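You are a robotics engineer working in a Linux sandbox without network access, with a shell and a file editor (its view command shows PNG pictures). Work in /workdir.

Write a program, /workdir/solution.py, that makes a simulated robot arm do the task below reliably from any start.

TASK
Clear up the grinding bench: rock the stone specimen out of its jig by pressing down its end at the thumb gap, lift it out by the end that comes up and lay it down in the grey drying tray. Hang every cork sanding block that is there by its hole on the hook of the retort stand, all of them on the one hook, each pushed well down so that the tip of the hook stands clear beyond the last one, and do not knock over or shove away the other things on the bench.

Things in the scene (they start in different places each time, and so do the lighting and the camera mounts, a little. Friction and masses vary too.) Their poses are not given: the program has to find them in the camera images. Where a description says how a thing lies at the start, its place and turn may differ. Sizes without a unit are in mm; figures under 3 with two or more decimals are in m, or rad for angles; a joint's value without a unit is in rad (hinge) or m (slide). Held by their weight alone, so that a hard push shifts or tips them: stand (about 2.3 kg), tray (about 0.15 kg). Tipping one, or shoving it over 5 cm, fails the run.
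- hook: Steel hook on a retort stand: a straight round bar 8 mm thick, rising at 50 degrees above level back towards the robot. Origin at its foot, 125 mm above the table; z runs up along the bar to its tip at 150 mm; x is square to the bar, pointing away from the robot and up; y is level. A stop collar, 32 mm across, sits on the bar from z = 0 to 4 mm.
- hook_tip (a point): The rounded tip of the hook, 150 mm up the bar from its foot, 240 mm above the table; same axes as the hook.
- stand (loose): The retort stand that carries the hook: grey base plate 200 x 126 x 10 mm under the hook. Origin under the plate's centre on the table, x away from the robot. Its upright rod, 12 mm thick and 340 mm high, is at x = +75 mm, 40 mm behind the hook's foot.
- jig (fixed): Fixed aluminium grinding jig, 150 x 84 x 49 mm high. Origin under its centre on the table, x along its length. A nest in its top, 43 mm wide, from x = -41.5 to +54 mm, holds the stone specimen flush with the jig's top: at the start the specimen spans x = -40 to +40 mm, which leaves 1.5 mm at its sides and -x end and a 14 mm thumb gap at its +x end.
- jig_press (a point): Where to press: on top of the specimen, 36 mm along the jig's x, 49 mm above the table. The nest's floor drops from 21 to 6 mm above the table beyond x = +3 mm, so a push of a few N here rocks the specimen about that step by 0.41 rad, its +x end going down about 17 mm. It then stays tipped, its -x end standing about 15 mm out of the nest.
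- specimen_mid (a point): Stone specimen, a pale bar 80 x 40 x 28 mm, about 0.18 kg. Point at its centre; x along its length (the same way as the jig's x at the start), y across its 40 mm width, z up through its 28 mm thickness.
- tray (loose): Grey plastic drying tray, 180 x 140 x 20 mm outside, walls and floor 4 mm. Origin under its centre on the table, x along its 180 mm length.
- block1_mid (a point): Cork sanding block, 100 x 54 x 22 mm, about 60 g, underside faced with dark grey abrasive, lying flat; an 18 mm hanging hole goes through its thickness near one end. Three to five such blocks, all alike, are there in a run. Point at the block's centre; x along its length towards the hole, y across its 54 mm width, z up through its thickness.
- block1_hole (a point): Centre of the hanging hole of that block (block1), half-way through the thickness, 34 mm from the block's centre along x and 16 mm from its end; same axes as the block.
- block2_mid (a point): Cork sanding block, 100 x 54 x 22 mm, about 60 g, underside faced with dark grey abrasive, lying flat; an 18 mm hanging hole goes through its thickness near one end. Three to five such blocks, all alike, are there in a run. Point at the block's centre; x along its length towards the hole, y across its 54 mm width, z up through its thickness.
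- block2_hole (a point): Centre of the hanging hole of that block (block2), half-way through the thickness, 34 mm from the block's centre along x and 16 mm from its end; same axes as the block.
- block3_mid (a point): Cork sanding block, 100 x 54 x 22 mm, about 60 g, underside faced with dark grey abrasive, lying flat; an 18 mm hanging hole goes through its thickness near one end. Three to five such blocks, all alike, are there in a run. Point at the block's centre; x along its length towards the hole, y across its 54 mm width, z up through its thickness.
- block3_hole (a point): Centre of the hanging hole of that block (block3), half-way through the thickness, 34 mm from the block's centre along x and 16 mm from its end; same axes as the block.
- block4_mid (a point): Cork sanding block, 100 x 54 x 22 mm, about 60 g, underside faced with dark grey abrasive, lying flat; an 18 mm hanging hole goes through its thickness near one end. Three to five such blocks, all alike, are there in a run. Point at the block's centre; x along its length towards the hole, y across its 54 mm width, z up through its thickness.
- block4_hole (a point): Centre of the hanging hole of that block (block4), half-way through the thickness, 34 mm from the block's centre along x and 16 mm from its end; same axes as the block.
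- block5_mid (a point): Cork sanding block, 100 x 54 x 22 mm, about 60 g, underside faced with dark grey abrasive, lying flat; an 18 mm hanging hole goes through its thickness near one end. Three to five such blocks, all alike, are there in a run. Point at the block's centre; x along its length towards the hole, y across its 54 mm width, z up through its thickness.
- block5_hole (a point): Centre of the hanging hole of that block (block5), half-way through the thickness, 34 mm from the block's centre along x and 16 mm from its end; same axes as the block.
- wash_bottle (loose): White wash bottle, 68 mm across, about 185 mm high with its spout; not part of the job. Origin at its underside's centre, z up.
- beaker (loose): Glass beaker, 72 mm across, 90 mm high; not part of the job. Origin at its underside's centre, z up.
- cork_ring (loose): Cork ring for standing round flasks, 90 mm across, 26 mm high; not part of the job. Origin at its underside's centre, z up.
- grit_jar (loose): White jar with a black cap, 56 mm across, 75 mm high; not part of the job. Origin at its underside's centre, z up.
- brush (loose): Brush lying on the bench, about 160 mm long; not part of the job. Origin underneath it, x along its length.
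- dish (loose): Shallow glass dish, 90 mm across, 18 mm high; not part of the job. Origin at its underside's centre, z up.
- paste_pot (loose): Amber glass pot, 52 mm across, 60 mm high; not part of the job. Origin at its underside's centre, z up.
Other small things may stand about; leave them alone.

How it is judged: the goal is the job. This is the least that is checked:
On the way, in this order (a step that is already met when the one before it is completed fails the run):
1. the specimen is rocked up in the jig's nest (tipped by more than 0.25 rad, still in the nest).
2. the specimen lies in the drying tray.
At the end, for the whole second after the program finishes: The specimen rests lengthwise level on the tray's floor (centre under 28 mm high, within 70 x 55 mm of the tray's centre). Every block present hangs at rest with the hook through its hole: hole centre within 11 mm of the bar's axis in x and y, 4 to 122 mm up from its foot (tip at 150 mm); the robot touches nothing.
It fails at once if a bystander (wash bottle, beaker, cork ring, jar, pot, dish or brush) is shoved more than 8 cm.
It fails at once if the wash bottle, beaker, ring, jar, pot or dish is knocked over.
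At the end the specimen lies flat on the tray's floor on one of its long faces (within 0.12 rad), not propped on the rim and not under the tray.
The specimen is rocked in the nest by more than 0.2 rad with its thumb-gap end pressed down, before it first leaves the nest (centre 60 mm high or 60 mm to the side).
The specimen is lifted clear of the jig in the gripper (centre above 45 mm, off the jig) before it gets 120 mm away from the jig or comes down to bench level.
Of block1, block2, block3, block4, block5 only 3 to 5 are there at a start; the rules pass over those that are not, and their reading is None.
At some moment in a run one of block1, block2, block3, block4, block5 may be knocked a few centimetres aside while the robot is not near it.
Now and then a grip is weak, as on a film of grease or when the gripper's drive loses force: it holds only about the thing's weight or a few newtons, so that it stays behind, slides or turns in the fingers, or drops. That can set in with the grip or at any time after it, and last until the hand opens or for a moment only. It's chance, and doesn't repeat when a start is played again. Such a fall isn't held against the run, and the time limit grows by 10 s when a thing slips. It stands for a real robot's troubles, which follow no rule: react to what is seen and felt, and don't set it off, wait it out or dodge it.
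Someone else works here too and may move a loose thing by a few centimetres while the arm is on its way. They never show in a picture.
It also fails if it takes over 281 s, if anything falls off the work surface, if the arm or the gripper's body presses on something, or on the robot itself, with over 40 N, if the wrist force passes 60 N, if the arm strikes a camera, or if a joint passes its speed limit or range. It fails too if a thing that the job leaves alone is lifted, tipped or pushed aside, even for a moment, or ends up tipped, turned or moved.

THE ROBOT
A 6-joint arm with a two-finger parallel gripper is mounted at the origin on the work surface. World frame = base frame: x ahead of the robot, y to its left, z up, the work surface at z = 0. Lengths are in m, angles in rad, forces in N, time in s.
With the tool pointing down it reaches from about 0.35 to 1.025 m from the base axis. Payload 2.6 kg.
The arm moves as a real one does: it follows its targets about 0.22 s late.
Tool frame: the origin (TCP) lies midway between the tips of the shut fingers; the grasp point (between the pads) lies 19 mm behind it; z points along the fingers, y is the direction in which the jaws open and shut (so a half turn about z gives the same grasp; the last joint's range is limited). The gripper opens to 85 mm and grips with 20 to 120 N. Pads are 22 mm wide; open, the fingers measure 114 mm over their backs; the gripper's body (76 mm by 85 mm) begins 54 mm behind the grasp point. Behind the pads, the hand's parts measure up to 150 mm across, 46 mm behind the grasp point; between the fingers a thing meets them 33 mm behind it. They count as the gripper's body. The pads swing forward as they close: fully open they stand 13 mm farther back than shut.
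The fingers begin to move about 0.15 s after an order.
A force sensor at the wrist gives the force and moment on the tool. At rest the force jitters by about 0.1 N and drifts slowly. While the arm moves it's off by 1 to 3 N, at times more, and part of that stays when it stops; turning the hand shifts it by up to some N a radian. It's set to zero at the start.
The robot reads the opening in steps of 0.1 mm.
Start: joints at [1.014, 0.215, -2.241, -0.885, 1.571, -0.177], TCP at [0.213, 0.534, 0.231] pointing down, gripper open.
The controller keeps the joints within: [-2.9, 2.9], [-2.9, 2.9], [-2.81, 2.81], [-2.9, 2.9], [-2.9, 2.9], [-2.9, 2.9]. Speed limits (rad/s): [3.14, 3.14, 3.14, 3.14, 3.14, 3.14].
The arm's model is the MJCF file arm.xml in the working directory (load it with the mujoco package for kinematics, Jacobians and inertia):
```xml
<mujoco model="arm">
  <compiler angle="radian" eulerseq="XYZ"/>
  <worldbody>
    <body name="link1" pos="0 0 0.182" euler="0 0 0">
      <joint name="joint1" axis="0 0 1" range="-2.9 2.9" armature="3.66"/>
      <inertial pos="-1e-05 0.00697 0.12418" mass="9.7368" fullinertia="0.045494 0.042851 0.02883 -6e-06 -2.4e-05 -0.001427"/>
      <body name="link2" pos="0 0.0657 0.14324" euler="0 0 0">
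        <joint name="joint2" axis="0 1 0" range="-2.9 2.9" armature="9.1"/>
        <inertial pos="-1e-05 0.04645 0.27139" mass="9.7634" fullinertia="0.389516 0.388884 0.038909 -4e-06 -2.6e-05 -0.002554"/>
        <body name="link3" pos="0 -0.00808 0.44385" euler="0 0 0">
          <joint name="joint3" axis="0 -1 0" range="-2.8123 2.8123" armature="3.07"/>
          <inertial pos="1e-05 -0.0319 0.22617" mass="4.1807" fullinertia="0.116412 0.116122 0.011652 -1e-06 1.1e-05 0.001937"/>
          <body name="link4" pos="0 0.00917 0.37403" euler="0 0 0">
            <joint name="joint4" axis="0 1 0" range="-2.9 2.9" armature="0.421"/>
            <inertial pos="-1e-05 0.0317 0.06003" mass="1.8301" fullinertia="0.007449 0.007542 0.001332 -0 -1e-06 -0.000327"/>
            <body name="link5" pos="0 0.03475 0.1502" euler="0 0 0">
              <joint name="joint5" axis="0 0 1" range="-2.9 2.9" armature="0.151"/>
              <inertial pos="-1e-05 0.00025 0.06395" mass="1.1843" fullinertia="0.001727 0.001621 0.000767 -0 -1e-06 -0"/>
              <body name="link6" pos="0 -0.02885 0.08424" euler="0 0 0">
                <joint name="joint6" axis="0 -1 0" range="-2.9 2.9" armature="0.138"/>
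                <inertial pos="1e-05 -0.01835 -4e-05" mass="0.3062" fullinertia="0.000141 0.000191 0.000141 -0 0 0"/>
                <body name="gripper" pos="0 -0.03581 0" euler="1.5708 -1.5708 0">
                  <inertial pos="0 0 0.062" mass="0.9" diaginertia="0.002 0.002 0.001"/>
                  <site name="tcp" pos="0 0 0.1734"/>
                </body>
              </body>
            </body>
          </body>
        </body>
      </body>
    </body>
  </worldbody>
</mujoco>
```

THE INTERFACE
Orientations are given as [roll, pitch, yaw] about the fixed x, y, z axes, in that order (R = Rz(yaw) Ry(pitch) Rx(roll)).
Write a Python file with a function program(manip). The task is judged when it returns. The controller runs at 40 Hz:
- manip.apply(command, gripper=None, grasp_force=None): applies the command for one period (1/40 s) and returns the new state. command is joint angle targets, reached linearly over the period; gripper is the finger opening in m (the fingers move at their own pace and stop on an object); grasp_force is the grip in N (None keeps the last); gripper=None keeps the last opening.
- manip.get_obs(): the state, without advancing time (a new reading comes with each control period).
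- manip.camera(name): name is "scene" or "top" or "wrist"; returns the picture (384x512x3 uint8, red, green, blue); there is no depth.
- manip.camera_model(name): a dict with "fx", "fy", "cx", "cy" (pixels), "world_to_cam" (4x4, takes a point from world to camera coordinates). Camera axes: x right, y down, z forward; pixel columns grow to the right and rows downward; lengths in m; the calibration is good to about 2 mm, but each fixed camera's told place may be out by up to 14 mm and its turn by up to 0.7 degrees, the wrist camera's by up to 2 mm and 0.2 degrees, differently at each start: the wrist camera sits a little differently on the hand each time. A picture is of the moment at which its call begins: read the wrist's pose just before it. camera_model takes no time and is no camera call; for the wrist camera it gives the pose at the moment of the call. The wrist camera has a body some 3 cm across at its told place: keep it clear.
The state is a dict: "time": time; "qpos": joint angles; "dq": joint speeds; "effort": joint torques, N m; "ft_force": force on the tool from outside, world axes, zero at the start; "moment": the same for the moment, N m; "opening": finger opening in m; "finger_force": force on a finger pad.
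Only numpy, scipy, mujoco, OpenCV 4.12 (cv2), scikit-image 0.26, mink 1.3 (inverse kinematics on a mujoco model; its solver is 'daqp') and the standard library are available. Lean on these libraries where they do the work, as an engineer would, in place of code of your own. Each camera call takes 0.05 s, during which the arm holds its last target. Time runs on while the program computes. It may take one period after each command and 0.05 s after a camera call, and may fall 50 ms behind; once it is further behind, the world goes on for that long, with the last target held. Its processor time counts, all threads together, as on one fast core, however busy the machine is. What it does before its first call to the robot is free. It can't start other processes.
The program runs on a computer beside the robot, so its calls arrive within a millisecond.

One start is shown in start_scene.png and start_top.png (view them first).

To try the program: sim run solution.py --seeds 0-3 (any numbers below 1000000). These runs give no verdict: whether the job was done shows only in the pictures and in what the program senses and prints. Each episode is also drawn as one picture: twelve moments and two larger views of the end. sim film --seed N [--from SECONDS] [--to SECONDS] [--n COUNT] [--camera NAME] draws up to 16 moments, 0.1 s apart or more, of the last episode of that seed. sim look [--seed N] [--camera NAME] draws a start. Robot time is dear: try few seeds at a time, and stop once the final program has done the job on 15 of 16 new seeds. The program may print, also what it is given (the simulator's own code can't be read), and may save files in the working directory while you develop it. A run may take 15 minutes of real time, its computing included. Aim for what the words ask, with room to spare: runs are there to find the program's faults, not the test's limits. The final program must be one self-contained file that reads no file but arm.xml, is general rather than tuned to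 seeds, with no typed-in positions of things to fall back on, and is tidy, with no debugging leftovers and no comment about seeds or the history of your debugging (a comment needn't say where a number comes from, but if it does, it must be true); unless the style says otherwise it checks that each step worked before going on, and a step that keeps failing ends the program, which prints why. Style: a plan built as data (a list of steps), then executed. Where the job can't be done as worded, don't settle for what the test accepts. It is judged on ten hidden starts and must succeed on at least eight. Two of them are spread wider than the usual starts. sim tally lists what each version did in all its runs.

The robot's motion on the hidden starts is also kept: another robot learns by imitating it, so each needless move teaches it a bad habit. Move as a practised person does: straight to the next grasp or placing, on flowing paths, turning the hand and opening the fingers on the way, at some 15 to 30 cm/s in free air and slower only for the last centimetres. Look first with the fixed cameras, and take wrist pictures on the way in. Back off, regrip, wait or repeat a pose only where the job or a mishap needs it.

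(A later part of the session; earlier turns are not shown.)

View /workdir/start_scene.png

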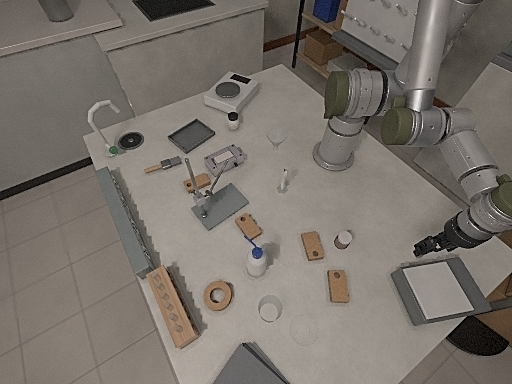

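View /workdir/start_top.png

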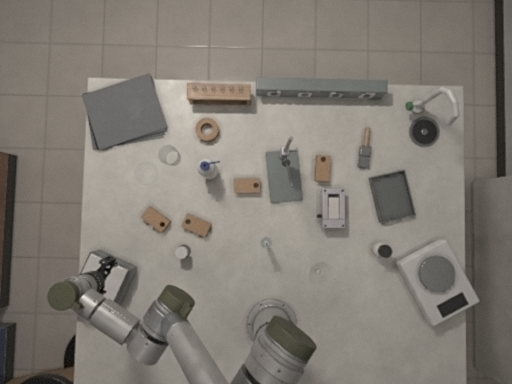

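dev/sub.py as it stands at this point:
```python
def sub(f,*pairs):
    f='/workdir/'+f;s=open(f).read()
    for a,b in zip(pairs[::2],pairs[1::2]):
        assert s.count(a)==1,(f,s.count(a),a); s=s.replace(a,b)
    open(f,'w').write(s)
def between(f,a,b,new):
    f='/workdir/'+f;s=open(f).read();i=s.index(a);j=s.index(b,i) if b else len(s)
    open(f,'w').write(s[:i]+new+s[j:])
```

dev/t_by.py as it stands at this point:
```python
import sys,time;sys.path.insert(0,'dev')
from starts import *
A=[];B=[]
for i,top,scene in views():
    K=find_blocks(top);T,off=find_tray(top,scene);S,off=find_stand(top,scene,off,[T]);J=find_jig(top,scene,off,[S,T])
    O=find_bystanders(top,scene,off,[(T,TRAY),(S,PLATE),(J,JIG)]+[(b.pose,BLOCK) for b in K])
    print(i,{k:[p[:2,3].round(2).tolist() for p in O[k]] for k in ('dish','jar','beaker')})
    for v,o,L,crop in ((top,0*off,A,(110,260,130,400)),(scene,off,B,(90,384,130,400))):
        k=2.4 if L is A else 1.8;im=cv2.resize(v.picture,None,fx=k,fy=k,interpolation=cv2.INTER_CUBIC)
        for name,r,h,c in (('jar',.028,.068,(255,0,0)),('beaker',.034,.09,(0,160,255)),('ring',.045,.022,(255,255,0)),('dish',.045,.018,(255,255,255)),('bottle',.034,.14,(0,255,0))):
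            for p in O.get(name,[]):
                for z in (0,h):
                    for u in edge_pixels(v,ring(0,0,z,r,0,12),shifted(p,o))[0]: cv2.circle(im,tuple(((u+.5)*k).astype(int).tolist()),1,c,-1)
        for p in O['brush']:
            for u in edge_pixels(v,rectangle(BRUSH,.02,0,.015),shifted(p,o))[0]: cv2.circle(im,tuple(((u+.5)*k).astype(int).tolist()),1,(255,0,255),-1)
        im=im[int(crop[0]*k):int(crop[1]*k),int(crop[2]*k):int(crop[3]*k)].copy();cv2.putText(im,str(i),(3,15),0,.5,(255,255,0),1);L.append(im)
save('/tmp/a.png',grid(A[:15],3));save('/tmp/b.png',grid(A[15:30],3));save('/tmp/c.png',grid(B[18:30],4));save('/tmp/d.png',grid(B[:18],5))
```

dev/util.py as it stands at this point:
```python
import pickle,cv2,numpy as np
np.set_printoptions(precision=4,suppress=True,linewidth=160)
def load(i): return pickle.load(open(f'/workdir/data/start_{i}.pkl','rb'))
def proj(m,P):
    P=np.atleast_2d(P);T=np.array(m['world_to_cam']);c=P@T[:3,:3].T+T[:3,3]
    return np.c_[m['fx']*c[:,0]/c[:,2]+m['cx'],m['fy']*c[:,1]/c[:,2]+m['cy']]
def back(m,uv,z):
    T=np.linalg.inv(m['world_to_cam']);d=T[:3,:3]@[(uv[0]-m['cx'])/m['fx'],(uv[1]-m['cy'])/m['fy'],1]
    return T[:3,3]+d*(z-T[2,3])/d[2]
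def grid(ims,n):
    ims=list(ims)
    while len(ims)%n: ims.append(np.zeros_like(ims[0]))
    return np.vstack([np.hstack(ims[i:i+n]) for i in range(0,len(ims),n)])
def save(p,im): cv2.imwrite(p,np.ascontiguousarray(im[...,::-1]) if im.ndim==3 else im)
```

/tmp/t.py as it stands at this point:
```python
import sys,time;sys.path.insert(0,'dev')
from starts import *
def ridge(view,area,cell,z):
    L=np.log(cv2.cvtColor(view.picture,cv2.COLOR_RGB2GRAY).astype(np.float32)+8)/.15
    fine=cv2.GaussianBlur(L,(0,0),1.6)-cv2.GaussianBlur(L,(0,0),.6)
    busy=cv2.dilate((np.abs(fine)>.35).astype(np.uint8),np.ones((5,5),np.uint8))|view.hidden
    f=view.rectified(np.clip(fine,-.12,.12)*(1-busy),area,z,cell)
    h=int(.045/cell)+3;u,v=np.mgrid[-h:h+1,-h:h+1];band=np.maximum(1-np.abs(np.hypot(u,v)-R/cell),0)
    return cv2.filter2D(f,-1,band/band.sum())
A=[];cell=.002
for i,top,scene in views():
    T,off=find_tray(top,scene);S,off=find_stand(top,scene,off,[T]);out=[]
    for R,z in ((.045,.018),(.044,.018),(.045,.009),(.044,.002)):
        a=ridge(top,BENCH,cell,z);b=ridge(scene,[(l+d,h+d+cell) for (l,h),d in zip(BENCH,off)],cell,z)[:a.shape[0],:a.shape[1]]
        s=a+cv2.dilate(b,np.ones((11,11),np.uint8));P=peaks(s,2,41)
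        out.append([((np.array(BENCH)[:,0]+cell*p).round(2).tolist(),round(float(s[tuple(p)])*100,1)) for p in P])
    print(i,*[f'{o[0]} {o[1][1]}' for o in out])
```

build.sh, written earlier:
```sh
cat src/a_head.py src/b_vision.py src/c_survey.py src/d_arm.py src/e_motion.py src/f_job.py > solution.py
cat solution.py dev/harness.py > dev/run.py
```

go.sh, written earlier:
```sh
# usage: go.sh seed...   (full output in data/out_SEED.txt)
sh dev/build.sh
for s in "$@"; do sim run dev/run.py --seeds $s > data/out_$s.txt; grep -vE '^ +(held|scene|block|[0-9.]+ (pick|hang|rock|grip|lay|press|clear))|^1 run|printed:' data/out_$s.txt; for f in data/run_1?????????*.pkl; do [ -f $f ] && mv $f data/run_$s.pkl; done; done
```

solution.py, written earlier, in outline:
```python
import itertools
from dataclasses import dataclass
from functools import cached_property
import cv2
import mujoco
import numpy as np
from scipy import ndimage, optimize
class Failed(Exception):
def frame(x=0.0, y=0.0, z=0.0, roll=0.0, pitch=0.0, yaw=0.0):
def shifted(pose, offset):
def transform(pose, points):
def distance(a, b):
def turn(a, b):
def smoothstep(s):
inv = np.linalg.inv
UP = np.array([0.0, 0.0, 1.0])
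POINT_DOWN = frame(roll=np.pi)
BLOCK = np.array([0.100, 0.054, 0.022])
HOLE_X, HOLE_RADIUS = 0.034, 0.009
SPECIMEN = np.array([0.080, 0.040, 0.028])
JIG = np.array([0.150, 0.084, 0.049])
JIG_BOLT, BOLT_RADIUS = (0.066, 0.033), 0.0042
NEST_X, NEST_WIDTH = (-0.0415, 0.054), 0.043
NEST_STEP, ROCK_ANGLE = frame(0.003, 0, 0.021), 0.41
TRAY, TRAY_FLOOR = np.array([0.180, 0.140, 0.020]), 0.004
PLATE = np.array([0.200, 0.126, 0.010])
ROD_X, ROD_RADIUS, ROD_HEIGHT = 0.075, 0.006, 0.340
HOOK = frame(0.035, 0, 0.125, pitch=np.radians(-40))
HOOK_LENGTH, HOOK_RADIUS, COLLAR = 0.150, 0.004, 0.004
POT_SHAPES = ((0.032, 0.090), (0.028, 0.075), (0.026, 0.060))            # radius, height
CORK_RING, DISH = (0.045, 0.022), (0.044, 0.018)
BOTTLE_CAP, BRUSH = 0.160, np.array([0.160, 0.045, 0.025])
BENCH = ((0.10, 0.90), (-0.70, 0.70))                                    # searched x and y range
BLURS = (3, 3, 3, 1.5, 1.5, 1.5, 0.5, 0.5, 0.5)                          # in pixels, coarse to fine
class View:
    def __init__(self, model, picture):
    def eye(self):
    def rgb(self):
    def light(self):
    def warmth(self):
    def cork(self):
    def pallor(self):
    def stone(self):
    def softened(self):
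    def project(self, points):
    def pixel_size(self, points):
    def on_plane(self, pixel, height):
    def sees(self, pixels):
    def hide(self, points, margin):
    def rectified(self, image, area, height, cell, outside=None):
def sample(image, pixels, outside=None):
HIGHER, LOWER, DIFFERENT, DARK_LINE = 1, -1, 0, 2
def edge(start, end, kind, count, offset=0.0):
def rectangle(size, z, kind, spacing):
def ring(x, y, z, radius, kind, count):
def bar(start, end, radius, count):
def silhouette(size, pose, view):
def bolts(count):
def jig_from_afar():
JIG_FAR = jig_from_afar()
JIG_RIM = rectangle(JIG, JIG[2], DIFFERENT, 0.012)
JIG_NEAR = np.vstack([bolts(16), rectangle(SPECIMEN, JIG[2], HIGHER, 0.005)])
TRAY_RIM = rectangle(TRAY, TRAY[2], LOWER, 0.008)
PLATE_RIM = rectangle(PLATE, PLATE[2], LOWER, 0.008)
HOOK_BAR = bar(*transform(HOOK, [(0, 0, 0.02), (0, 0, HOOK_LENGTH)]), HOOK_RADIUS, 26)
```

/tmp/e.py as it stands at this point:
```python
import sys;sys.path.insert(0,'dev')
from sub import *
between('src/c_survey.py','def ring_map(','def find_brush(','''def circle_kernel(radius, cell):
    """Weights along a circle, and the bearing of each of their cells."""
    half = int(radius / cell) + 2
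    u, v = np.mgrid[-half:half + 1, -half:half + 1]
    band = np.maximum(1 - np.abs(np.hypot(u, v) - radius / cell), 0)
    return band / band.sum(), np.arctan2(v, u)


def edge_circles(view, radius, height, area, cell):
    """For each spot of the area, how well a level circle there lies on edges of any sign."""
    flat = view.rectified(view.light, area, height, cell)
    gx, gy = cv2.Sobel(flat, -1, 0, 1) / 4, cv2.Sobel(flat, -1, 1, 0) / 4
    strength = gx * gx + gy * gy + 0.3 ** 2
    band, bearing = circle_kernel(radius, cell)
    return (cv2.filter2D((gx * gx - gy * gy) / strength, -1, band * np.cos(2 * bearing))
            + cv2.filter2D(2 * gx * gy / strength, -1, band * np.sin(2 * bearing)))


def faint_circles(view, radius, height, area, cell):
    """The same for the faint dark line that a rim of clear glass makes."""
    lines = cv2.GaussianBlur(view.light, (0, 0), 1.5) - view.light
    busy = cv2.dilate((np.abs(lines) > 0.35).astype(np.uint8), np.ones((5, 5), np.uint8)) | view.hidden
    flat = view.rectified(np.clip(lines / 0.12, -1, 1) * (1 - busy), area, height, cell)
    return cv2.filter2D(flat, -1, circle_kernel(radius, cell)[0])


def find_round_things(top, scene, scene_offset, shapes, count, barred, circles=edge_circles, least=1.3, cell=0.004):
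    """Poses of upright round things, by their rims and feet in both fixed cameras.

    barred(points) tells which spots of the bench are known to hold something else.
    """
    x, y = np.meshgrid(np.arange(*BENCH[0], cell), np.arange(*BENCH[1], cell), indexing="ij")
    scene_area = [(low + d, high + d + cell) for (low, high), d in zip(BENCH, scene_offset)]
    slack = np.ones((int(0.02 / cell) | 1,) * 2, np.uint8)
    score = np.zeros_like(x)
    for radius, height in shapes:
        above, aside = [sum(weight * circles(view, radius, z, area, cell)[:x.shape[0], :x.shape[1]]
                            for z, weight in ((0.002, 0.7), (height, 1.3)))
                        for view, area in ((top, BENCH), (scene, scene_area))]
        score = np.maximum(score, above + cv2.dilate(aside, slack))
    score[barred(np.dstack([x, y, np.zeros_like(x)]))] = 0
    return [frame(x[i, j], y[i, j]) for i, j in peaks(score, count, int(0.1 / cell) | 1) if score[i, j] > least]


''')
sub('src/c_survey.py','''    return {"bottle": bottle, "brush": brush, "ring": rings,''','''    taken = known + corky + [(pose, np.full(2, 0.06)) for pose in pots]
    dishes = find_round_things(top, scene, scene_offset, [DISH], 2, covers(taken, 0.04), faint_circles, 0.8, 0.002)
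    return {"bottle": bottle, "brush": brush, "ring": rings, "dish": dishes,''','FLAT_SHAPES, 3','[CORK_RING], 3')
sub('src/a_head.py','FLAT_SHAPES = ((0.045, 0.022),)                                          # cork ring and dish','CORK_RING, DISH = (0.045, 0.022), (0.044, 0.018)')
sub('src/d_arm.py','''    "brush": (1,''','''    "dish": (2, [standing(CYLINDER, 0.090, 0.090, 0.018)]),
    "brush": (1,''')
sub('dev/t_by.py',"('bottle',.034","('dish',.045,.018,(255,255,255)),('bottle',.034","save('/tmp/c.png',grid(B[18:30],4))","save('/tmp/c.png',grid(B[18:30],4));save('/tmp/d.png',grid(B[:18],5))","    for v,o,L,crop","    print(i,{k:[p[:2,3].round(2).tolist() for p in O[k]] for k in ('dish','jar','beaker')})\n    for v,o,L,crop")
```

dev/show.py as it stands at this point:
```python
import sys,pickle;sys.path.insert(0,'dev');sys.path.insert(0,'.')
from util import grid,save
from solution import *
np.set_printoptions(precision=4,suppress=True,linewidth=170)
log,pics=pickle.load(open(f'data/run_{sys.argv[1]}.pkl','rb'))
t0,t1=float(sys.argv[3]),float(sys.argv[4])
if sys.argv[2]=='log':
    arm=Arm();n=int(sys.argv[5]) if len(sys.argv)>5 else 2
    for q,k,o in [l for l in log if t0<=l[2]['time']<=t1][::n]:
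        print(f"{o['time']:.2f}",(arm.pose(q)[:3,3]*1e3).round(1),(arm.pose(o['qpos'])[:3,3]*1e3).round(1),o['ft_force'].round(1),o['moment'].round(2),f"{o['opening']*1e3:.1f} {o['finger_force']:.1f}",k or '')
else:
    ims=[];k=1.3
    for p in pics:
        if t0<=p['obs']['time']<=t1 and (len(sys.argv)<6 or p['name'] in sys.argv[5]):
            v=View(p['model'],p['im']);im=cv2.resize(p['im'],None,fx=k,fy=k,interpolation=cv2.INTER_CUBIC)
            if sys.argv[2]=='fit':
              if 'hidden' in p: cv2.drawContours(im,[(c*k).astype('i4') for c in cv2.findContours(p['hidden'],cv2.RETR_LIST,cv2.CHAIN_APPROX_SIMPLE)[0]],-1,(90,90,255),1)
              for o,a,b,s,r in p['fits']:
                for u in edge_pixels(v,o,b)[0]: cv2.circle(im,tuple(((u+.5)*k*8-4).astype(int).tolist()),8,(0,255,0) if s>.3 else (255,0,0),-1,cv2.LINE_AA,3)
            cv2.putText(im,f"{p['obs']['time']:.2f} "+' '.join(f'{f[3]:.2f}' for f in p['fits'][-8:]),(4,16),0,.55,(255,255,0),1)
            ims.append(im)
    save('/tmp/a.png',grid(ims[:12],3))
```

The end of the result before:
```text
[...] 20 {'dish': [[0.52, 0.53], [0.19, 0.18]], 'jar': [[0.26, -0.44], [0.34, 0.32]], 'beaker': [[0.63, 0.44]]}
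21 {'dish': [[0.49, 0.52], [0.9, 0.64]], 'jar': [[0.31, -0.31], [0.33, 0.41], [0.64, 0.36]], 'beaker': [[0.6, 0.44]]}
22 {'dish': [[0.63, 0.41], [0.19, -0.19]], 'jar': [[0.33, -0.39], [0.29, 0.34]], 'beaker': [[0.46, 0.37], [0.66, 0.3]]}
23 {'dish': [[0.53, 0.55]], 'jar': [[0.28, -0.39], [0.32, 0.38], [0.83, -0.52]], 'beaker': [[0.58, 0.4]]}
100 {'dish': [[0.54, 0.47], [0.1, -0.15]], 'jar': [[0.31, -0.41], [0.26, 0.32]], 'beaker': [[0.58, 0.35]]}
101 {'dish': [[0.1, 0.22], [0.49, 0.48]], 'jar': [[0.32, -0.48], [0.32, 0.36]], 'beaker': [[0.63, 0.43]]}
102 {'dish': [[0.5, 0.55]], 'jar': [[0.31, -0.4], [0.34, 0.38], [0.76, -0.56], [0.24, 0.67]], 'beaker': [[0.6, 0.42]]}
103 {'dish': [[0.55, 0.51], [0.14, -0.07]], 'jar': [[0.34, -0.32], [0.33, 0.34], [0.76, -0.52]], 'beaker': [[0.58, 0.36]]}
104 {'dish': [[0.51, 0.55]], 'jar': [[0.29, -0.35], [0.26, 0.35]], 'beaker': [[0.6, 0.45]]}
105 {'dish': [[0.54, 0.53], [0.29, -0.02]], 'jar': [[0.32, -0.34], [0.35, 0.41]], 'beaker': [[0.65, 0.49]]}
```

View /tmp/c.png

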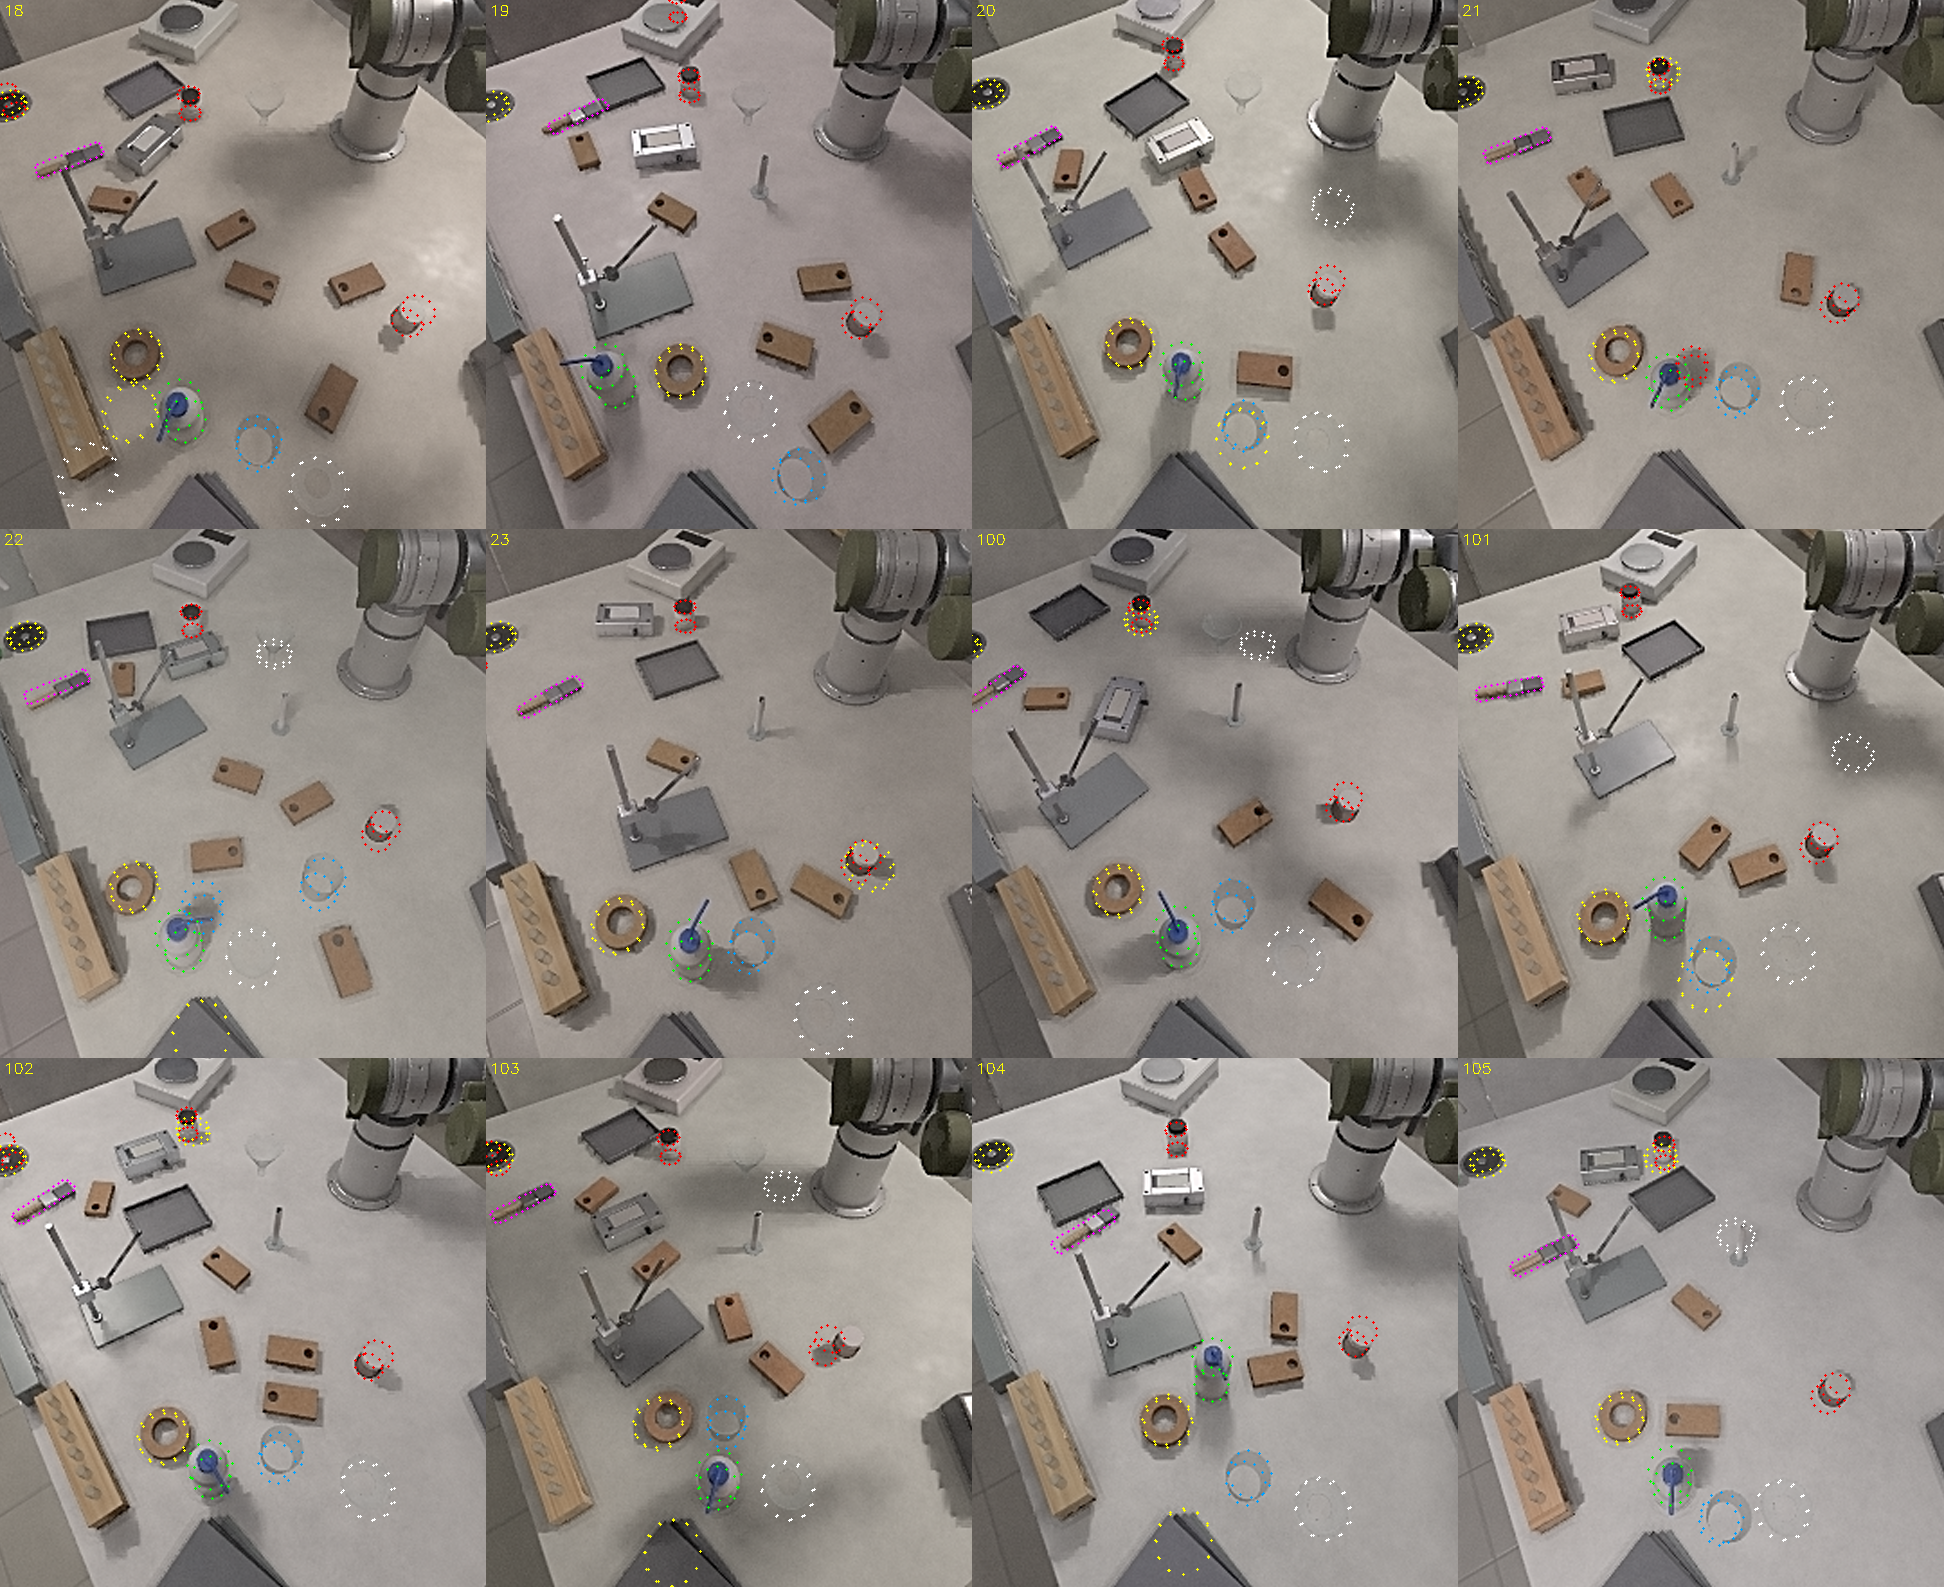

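```bash
cd /workdir && export OMP_NUM_THREADS=1 OPENBLAS_NUM_THREADS=1 && cat > /tmp/e.py <<'E'
import sys;sys.path.insert(0,'dev')
from sub import *
sub('src/c_survey.py','''        above, aside = [sum(weight * circles(view, radius, z, area, cell)[:x.shape[0], :x.shape[1]]
                            for z, weight in ((0.002, 0.7), (height, 1.3)))
''','''        above, aside = [sum(circles(view, radius, z, area, cell)[:x.shape[0], :x.shape[1]] for z in (0.002, height))
''')
E
python /tmp/e.py; sh dev/build.sh; python dev/t_by.py | cut -c1-150 | awk 'NR<6'; grep -E "hang|pick" data/out_102.txt; FAULTS="(2,(2.6,0.15,0.056)),(4,(1.3,0.06,0.0548)),(7,(3.0,0.25,0.056)),(8,(3.1,0.25,0.056))" sh dev/go.sh 102
```

```text
0 {'dish': [[0.51, 0.5], [0.9, 0.61]], 'jar': [[0.32, -0.4], [0.28, 0.42], [0.75, -0.57]], 'beaker': [[0.6, 0.4], [0.68, -0.35]]}
1 {'dish': [[0.11, -0.13], [0.48, 0.56]], 'jar': [[0.27, -0.32], [0.73, -0.54], [0.26, 0.4]], 'beaker': [[0.55, 0.48]]}
2 {'dish': [[0.21, -0.19], [0.51, 0.45]], 'jar': [[0.33, -0.34], [0.76, -0.57], [0.68, -0.38], [0.29, 0.37]], 'beaker': [[0.59, 0.39]]}
3 {'dish': [[0.5, 0.51], [0.9, 0.61]], 'jar': [[0.31, -0.4], [0.62, 0.32], [0.34, 0.47], [0.75, -0.59]], 'beaker': [[0.59, 0.44]]}
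4 {'dish': [], 'jar': [[0.28, -0.35], [0.33, 0.42], [0.23, 0.65]], 'beaker': [[0.61, 0.38]]}
          10.44 pick block 1
          13.77 hang block 1
          17.97 pick block 2
          21.14 hang block 2
          24.97 pick block 3
          28.48 hang block 3
          32.73 pick block 4
          36.27 hang block 4
          40.67 pick block 5
          44.36 hang block 5
seed 102: ran (52.38 s, 2.3 s of it while the program computed)
  peaks (forces smoothed over 0.04 s; joint_speed as a share of its limit): {'wrist_N': 14.65, 'joint_speed': 0.64}; upsets: ['tray was moved 26 mm at 3.9 s', 'block3 knocked at 10.8 s']
         specimen held 0.48 [0.38 0.33]
         laid 0.64 [-0.007 -0.002  0.018]
         gap 0.0148 False 1
         hook [ 0.0029 -0.0061  0.    ] 0.49 0.57
         hung 0.0688 0.015 False 1 [-0.2   0.95 -2.39 -2.29  1.64 -0.13]
         gap 0.04 False 1
         hung 0.0643 0.037 False 1 [-0.2   0.97 -2.38 -2.3   1.64 -0.14]
         gap 0.025 False 1
    31.0 s, hang block 3: the block has shifted in the fingers
         hung 0.0675 0.059 False 1 [-0.2   0.98 -2.39 -2.35  1.64 -0.12]
         gap 0.04 False 1
         hung 0.0828 0.081 False 1 [-0.2   0.93 -2.42 -2.3   1.64 -0.14]
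         gap 0.0138 False 1
         hung 0.1046 0.103 False 1 [-0.18  1.09 -2.43 -2.64  1.65  0.14]
    Done: the specimen is in the tray and 5 blocks are on the hook.
seed 102 drawn, picture: /workdir/pics/film_52_102.png
```

```bash
cd /workdir && FAULTS="(5,(2.9,0.3,0.056)),(6,(3.5,0.3,0.056)),(7,(3.6,0.3,0.056))" sh dev/go.sh 102; tail -22 data/out_102.txt | grep -E "pick|hang|press|clear"; sim tally | tail -2
```

```text
seed 102: ran (64.42 s, 3.84 s of it while the program computed)
  peaks (forces smoothed over 0.04 s; joint_speed as a share of its limit): {'wrist_N': 14.65, 'joint_speed': 0.64}; upsets: ['tray was moved 26 mm at 3.9 s', 'block3 knocked at 10.8 s']
         specimen held 0.48 [0.38 0.34]
         laid 0.64 [-0.007 -0.002  0.018]
         gap 0.0148 False 1
         hook [ 0.0033 -0.0058  0.    ] 0.48 0.55
         hung 0.0688 0.015 False 1 [-0.2   0.95 -2.39 -2.29  1.64 -0.13]
         gap 0.04 False 1
         hung 0.0643 0.037 False 1 [-0.2   0.97 -2.38 -2.3   1.64 -0.14]
         gap 0.0257 False 1
         hung 0.0674 0.059 False 1 [-0.2   0.96 -2.39 -2.3   1.64 -0.13]
         gap 0.04 False 1
         fallen [([0.513, -0.003, 0.009], [0.06, -0.05], True)]
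    43.5 s, hang block 4: the block fell beside the hook
         gap 0.0139 False 1
    47.2 s, pick block 4: the corrected move is out of reach
         gap 0.0201 False 1
    51.3 s, hang block 4: the block has shifted in the fingers
         fallen [([0.562, 0.042, 0.02], [0.15, 0.08], True)]
    57.5 s, hang block 4: the block fell beside the hook
         gap 0.0039 False 1
    62.8 s, hang block 4: the block has shifted in the fingers
    63.1 s, hang block 4: the block has shifted in the fingers
    Giving up: cannot hang block 4.
seed 102 drawn, picture: /workdir/pics/film_53_102.png
    57.5 s, hang block 4: the block fell beside the hook
          57.53 pick block 4
          61.07 hang block 4
    62.8 s, hang block 4: the block has shifted in the fingers
          62.77 pick block 4
          62.77 hang block 4
    63.1 s, hang block 4: the block has shifted in the fingers
    Giving up: cannot hang block 4.
version 20, dev/run.py: 1 runs, on seeds 102; peak wrist force 15 N, highest fall 146 mm, largest shift of a thing to be left alone 0 mm
The program as it stands hasn't run.
```

```bash
cd /workdir && export OMP_NUM_THREADS=1 OPENBLAS_NUM_THREADS=1 && sed -n '/36.*hang block 4/,$p' data/out_102.txt | grep -v scene | cut -c1-110; python dev/show.py 102 fit 44 64 wrist; python - <<'E'
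import sys,pickle;sys.path.insert(0,'dev');sys.path.insert(0,'.')
from util import *
from solution import *
log,pics=pickle.load(open('data/run_102.pkl','rb'))
ims=[]
for p in pics:
    if p['name']=='wrist' and 39<p['obs']['time']<66:
        im=p['im'].copy();v=View(p['model'],im.copy())
        if len(p['fits'])<4:
          for o,a,b,s,r in p['fits']:
            for u in edge_pixels(v,o,b)[0]: cv2.circle(im,tuple(u.round().astype(int).tolist()),1,(0,255,0),-1)
        cv2.putText(im,f"{p['obs']['time']:.1f}",(4,20),0,.7,(255,255,0),2);ims.append(cv2.resize(im,None,fx=.75,fy=.75))
save('/tmp/a.png',grid(ims[:30],5))
E
```

View /tmp/a.png

```text
          36.56 hang block 4
         held [ 0.0005 -0.0004  0.    ] -0.0025 -0.016 0.004 0.62
         held [-0.0012  0.     -0.    ] -0.0014 0.012 -0.002 0.65
         fallen [([0.513, -0.003, 0.009], [0.06, -0.05], True)]
    43.5 s, hang block 4: the block fell beside the hook
          43.53 pick block 4
         gap 0.0139 False 1
         block [-0.006   0.0007  0.    ] 0.107
    47.2 s, pick block 4: the corrected move is out of reach
          47.16 pick block 4
         gap 0.0201 False 1
         block [ 0.0074 -0.0029  0.    ] 0.111
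         block [0.0008 0.0001 0.    ] 0.004
         held [ 0.0054 -0.0037  0.008 ] 0.008 -0.033 -0.041 0.54
          49.88 hang block 4
         held [ 0.0009  0.0015 -0.0101] -0.0101 0.04 -0.011 0.67
    51.3 s, hang block 4: the block has shifted in the fingers
          51.33 pick block 4
         held [ 0.0008  0.0015 -0.0104] -0.0104 0.029 -0.013 0.66
         held [ 0.0008  0.0006 -0.0134] -0.0134 0.011 -0.018 0.46
          51.33 hang block 4
         held [0.0005 0.0013 0.    ] 0.003 0.018 0.006 0.67
         held [-0.0004  0.0001  0.    ] 0.0021 -0.002 -0.006 0.66
         fallen [([0.562, 0.042, 0.02], [0.15, 0.08], True)]
    57.5 s, hang block 4: the block fell beside the hook
          57.53 pick block 4
         gap 0.0039 False 1
         block [-0.0001  0.001   0.0001] 0.033
         block [ 0.0001 -0.0007 -0.    ] 0.036
         held [0.0018 0.0041 0.0095] 0.0095 -0.014 -0.019 0.44
          61.07 hang block 4
         held [-0.0016 -0.0033 -0.014 ] -0.014 0.012 0.004 0.54
    62.8 s, hang block 4: the block has shifted in the fingers
          62.77 pick block 4
         held [-0.0008 -0.0034 -0.0151] -0.0151 -0.003 0.003 0.74
         held [-0.0014 -0.0017 -0.0085] -0.0085 -0.048 -0.009 0.48
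          62.77 hang block 4
         held [ 0.0008 -0.0017 -0.0067] -0.0067 0.038 0.009 0.73
    63.1 s, hang block 4: the block has shifted in the fingers
    Giving up: cannot hang block 4.
seed 102 drawn, picture: /workdir/pics/film_53_102.png
1 run
```

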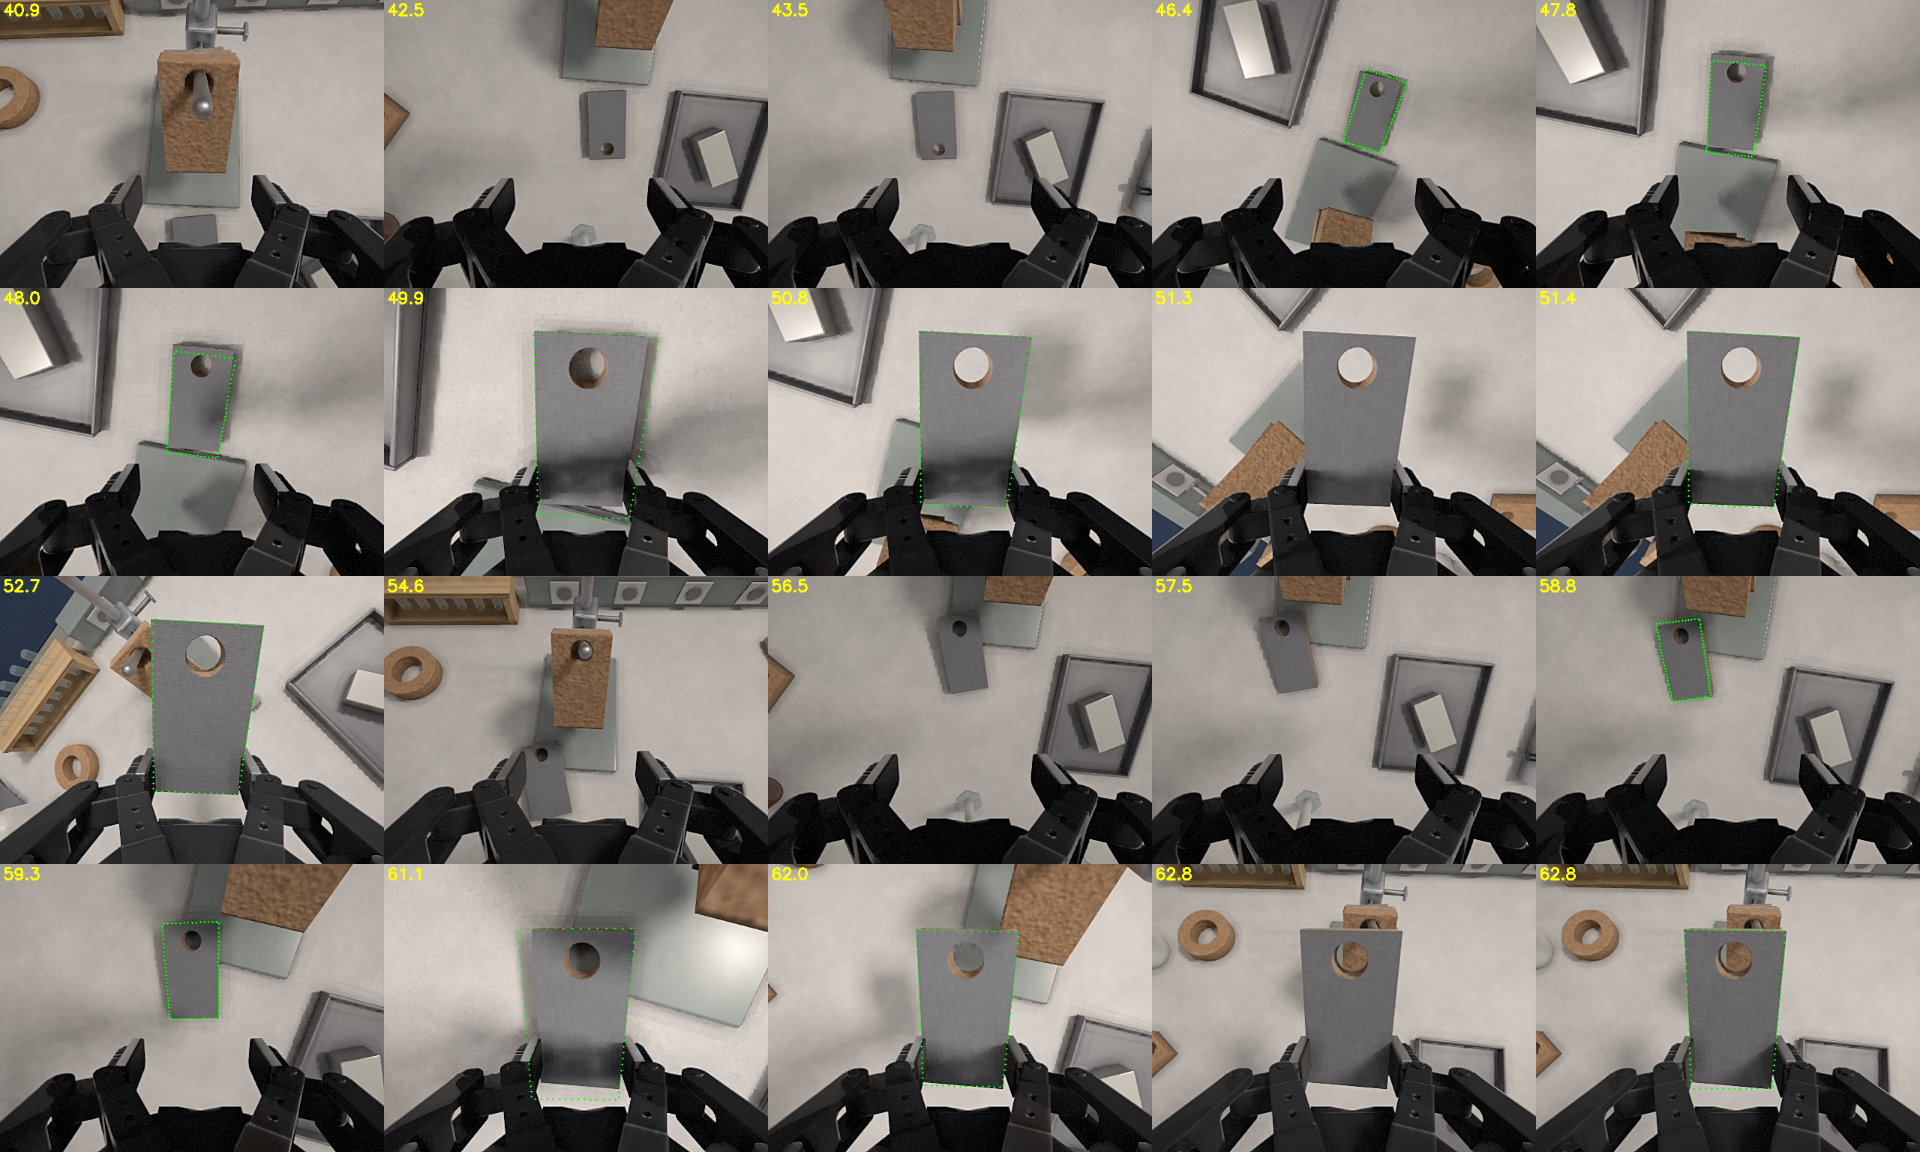

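```bash
cd /workdir && export OMP_NUM_THREADS=1 OPENBLAS_NUM_THREADS=1 && cp data/run_102.pkl data/run_102f.pkl && cat > /tmp/t.py <<'E'
import sys,pickle;sys.path.insert(0,'dev');sys.path.insert(0,'.')
from util import *
from solution import *
arm=Arm();ims=[];rng=np.random.default_rng(0)
for f,ts in (('102f',(46.4,47.8,48.0,49.9,50.8,52.7,58.8,59.3,61.1,62.0,62.77)),('13f',(57.8,58.3,60.1,62,62.5))):
  log,pics=pickle.load(open(f'data/run_{f}.pkl','rb'))
  for t in ts:
    p=min((p for p in pics if p['name']=='wrist' and p['fits']),key=lambda p:abs(p['obs']['time']-t));v=View(p['model'],p['im']);v.hidden=p['hidden']
    o,a,b,s,r=p['fits'][0];rect=rectangle(BLOCK,.011,LOWER,.004);H=HOLE_RIM*[1,1,1,1,1,1,1,0]
    if t in (47.8,48.0): a=next(q for q in pics if abs(q['obs']['time']-46.4)<.06)['fits'][0][1]
    if t==50.8: keep=inv(arm.pose(p['obs']['qpos']))@b
    out=[]
    for wl,ww,hole in ((1,.5,0),(1,.5,1),(.5,2,1),(.25,3,1)):
        img=wl*v.light+ww*np.clip(v.warmth,-2,2);O=np.vstack([rect]+[H]*(2*hole))
        q,s=fit(v,img,O,a,{'x':.008,'y':.005,'z':.008,'yaw':.12} if 'z' in r else {'x':.008,'y':.008,'yaw':.1});d=inv(a)@q
        out.append(f'{s:.2f} {(d[:3,3]*1e3).round(0)} {d[1,0]:+.2f}')
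        if ww==2:
            im=p['im'].copy()
            for u in edge_pixels(v,O,q)[0]: cv2.circle(im,tuple(u.round().astype(int).tolist()),1,(0,255,0),-1)
            ims.append(im[:330,130:400])
    print(t,' | '.join(out))
save('/tmp/a.png',grid(ims,6))
E
python /tmp/t.py
```

View /tmp/a.png

```text
46.4 0.34 [ 6. -1.  0.] -0.08 | 0.31 [ 6. -1.  0.] -0.08 | 0.45 [3. 2. 0.] +0.00 | 0.58 [3. 2. 0.] +0.01
47.8 0.35 [8. 1. 0.] -0.00 | 0.39 [5. 1. 0.] -0.00 | 0.39 [4. 2. 0.] -0.01 | 0.53 [3. 2. 0.] +0.00
48.0 0.34 [-3.  2.  0.] -0.02 | 0.36 [6. 1. 0.] -0.01 | 0.40 [3. 2. 0.] +0.00 | 0.54 [3. 2. 0.] +0.00
49.9 0.54 [ 6. -2.  9.] -0.05 | 0.42 [ 7. -2.  9.] +0.03 | 0.44 [ 6. -1.  1.] -0.05 | 0.49 [ 5. -0.  0.] -0.04
50.8 0.67 [  1.   2. -11.] -0.01 | 0.53 [  1.   2. -11.] -0.01 | 0.41 [  0.   2. -11.] -0.02 | 0.42 [-0.  2. -9.] -0.01
52.7 0.65 [-1. -0.  1.] -0.02 | 0.52 [-0. -0.  1.] -0.01 | 0.45 [-1. -0.  3.] -0.03 | 0.47 [-2.  0.  3.] -0.01
58.8 0.42 [0. 2. 0.] +0.01 | 0.48 [0. 1. 0.] -0.02 | 0.50 [ 0.  0. -0.] +0.00 | 0.57 [-0.  0. -0.] +0.02
59.3 0.45 [0. 0. 0.] +0.04 | 0.47 [ 0.  0. -0.] +0.03 | 0.44 [-0. -0.  0.] +0.04 | 0.49 [-1.  0.  0.] +0.06
61.1 0.44 [ 2.  5. 10.] -0.01 | 0.45 [ 1.  2. -3.] -0.02 | 0.45 [-0.  2. -2.] -0.02 | 0.49 [-0.  2. -2.] -0.01
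62.0 0.53 [ -2.  -4. -16.] +0.01 | 0.41 [ -2.  -4. -15.] +0.01 | 0.47 [ -2.  -3. -14.] +0.01 | 0.48 [ -2.  -3. -14.] +0.01
62.77 0.74 [ -2.  -3. -15.] +0.00 | 0.58 [ -1.  -3. -15.] +0.00 | 0.54 [ -2.  -3. -14.] +0.00 | 0.53 [ -2.  -3. -14.] -0.01
57.8 0.35 [9. 6. 0.] -0.02 | 0.35 [9. 6. 0.] -0.01 | 0.39 [3. 0. 0.] -0.03 | 0.54 [ 3. -0.  0.] -0.02
58.3 0.28 [-7. -2.  0.] +0.04 | 0.34 [-9. -4.  0.] -0.09 | 0.45 [-7. -7.  0.] -0.02 | 0.55 [-7. -7.  0.] -0.01
60.1 0.42 [ 4. -1.  1.] -0.02 | 0.41 [-1. -1.  2.] -0.03 | 0.48 [ 0. -1.  3.] -0.02 | 0.55 [-0. -0.  4.] -0.03
62 0.44 [-1. -1. -0.] +0.02 | 0.41 [ 1. -2. -6.] +0.01 | 0.38 [-0. -1. -1.] +0.02 | 0.45 [-0.  0.  0.] +0.01
62.5 0.42 [-1.  0.  2.] -0.02 | 0.40 [ 2. -0. -2.] +0.04 | 0.43 [ 2. -0. -3.] +0.04 | 0.48 [ 0. -0.  1.] +0.01
```

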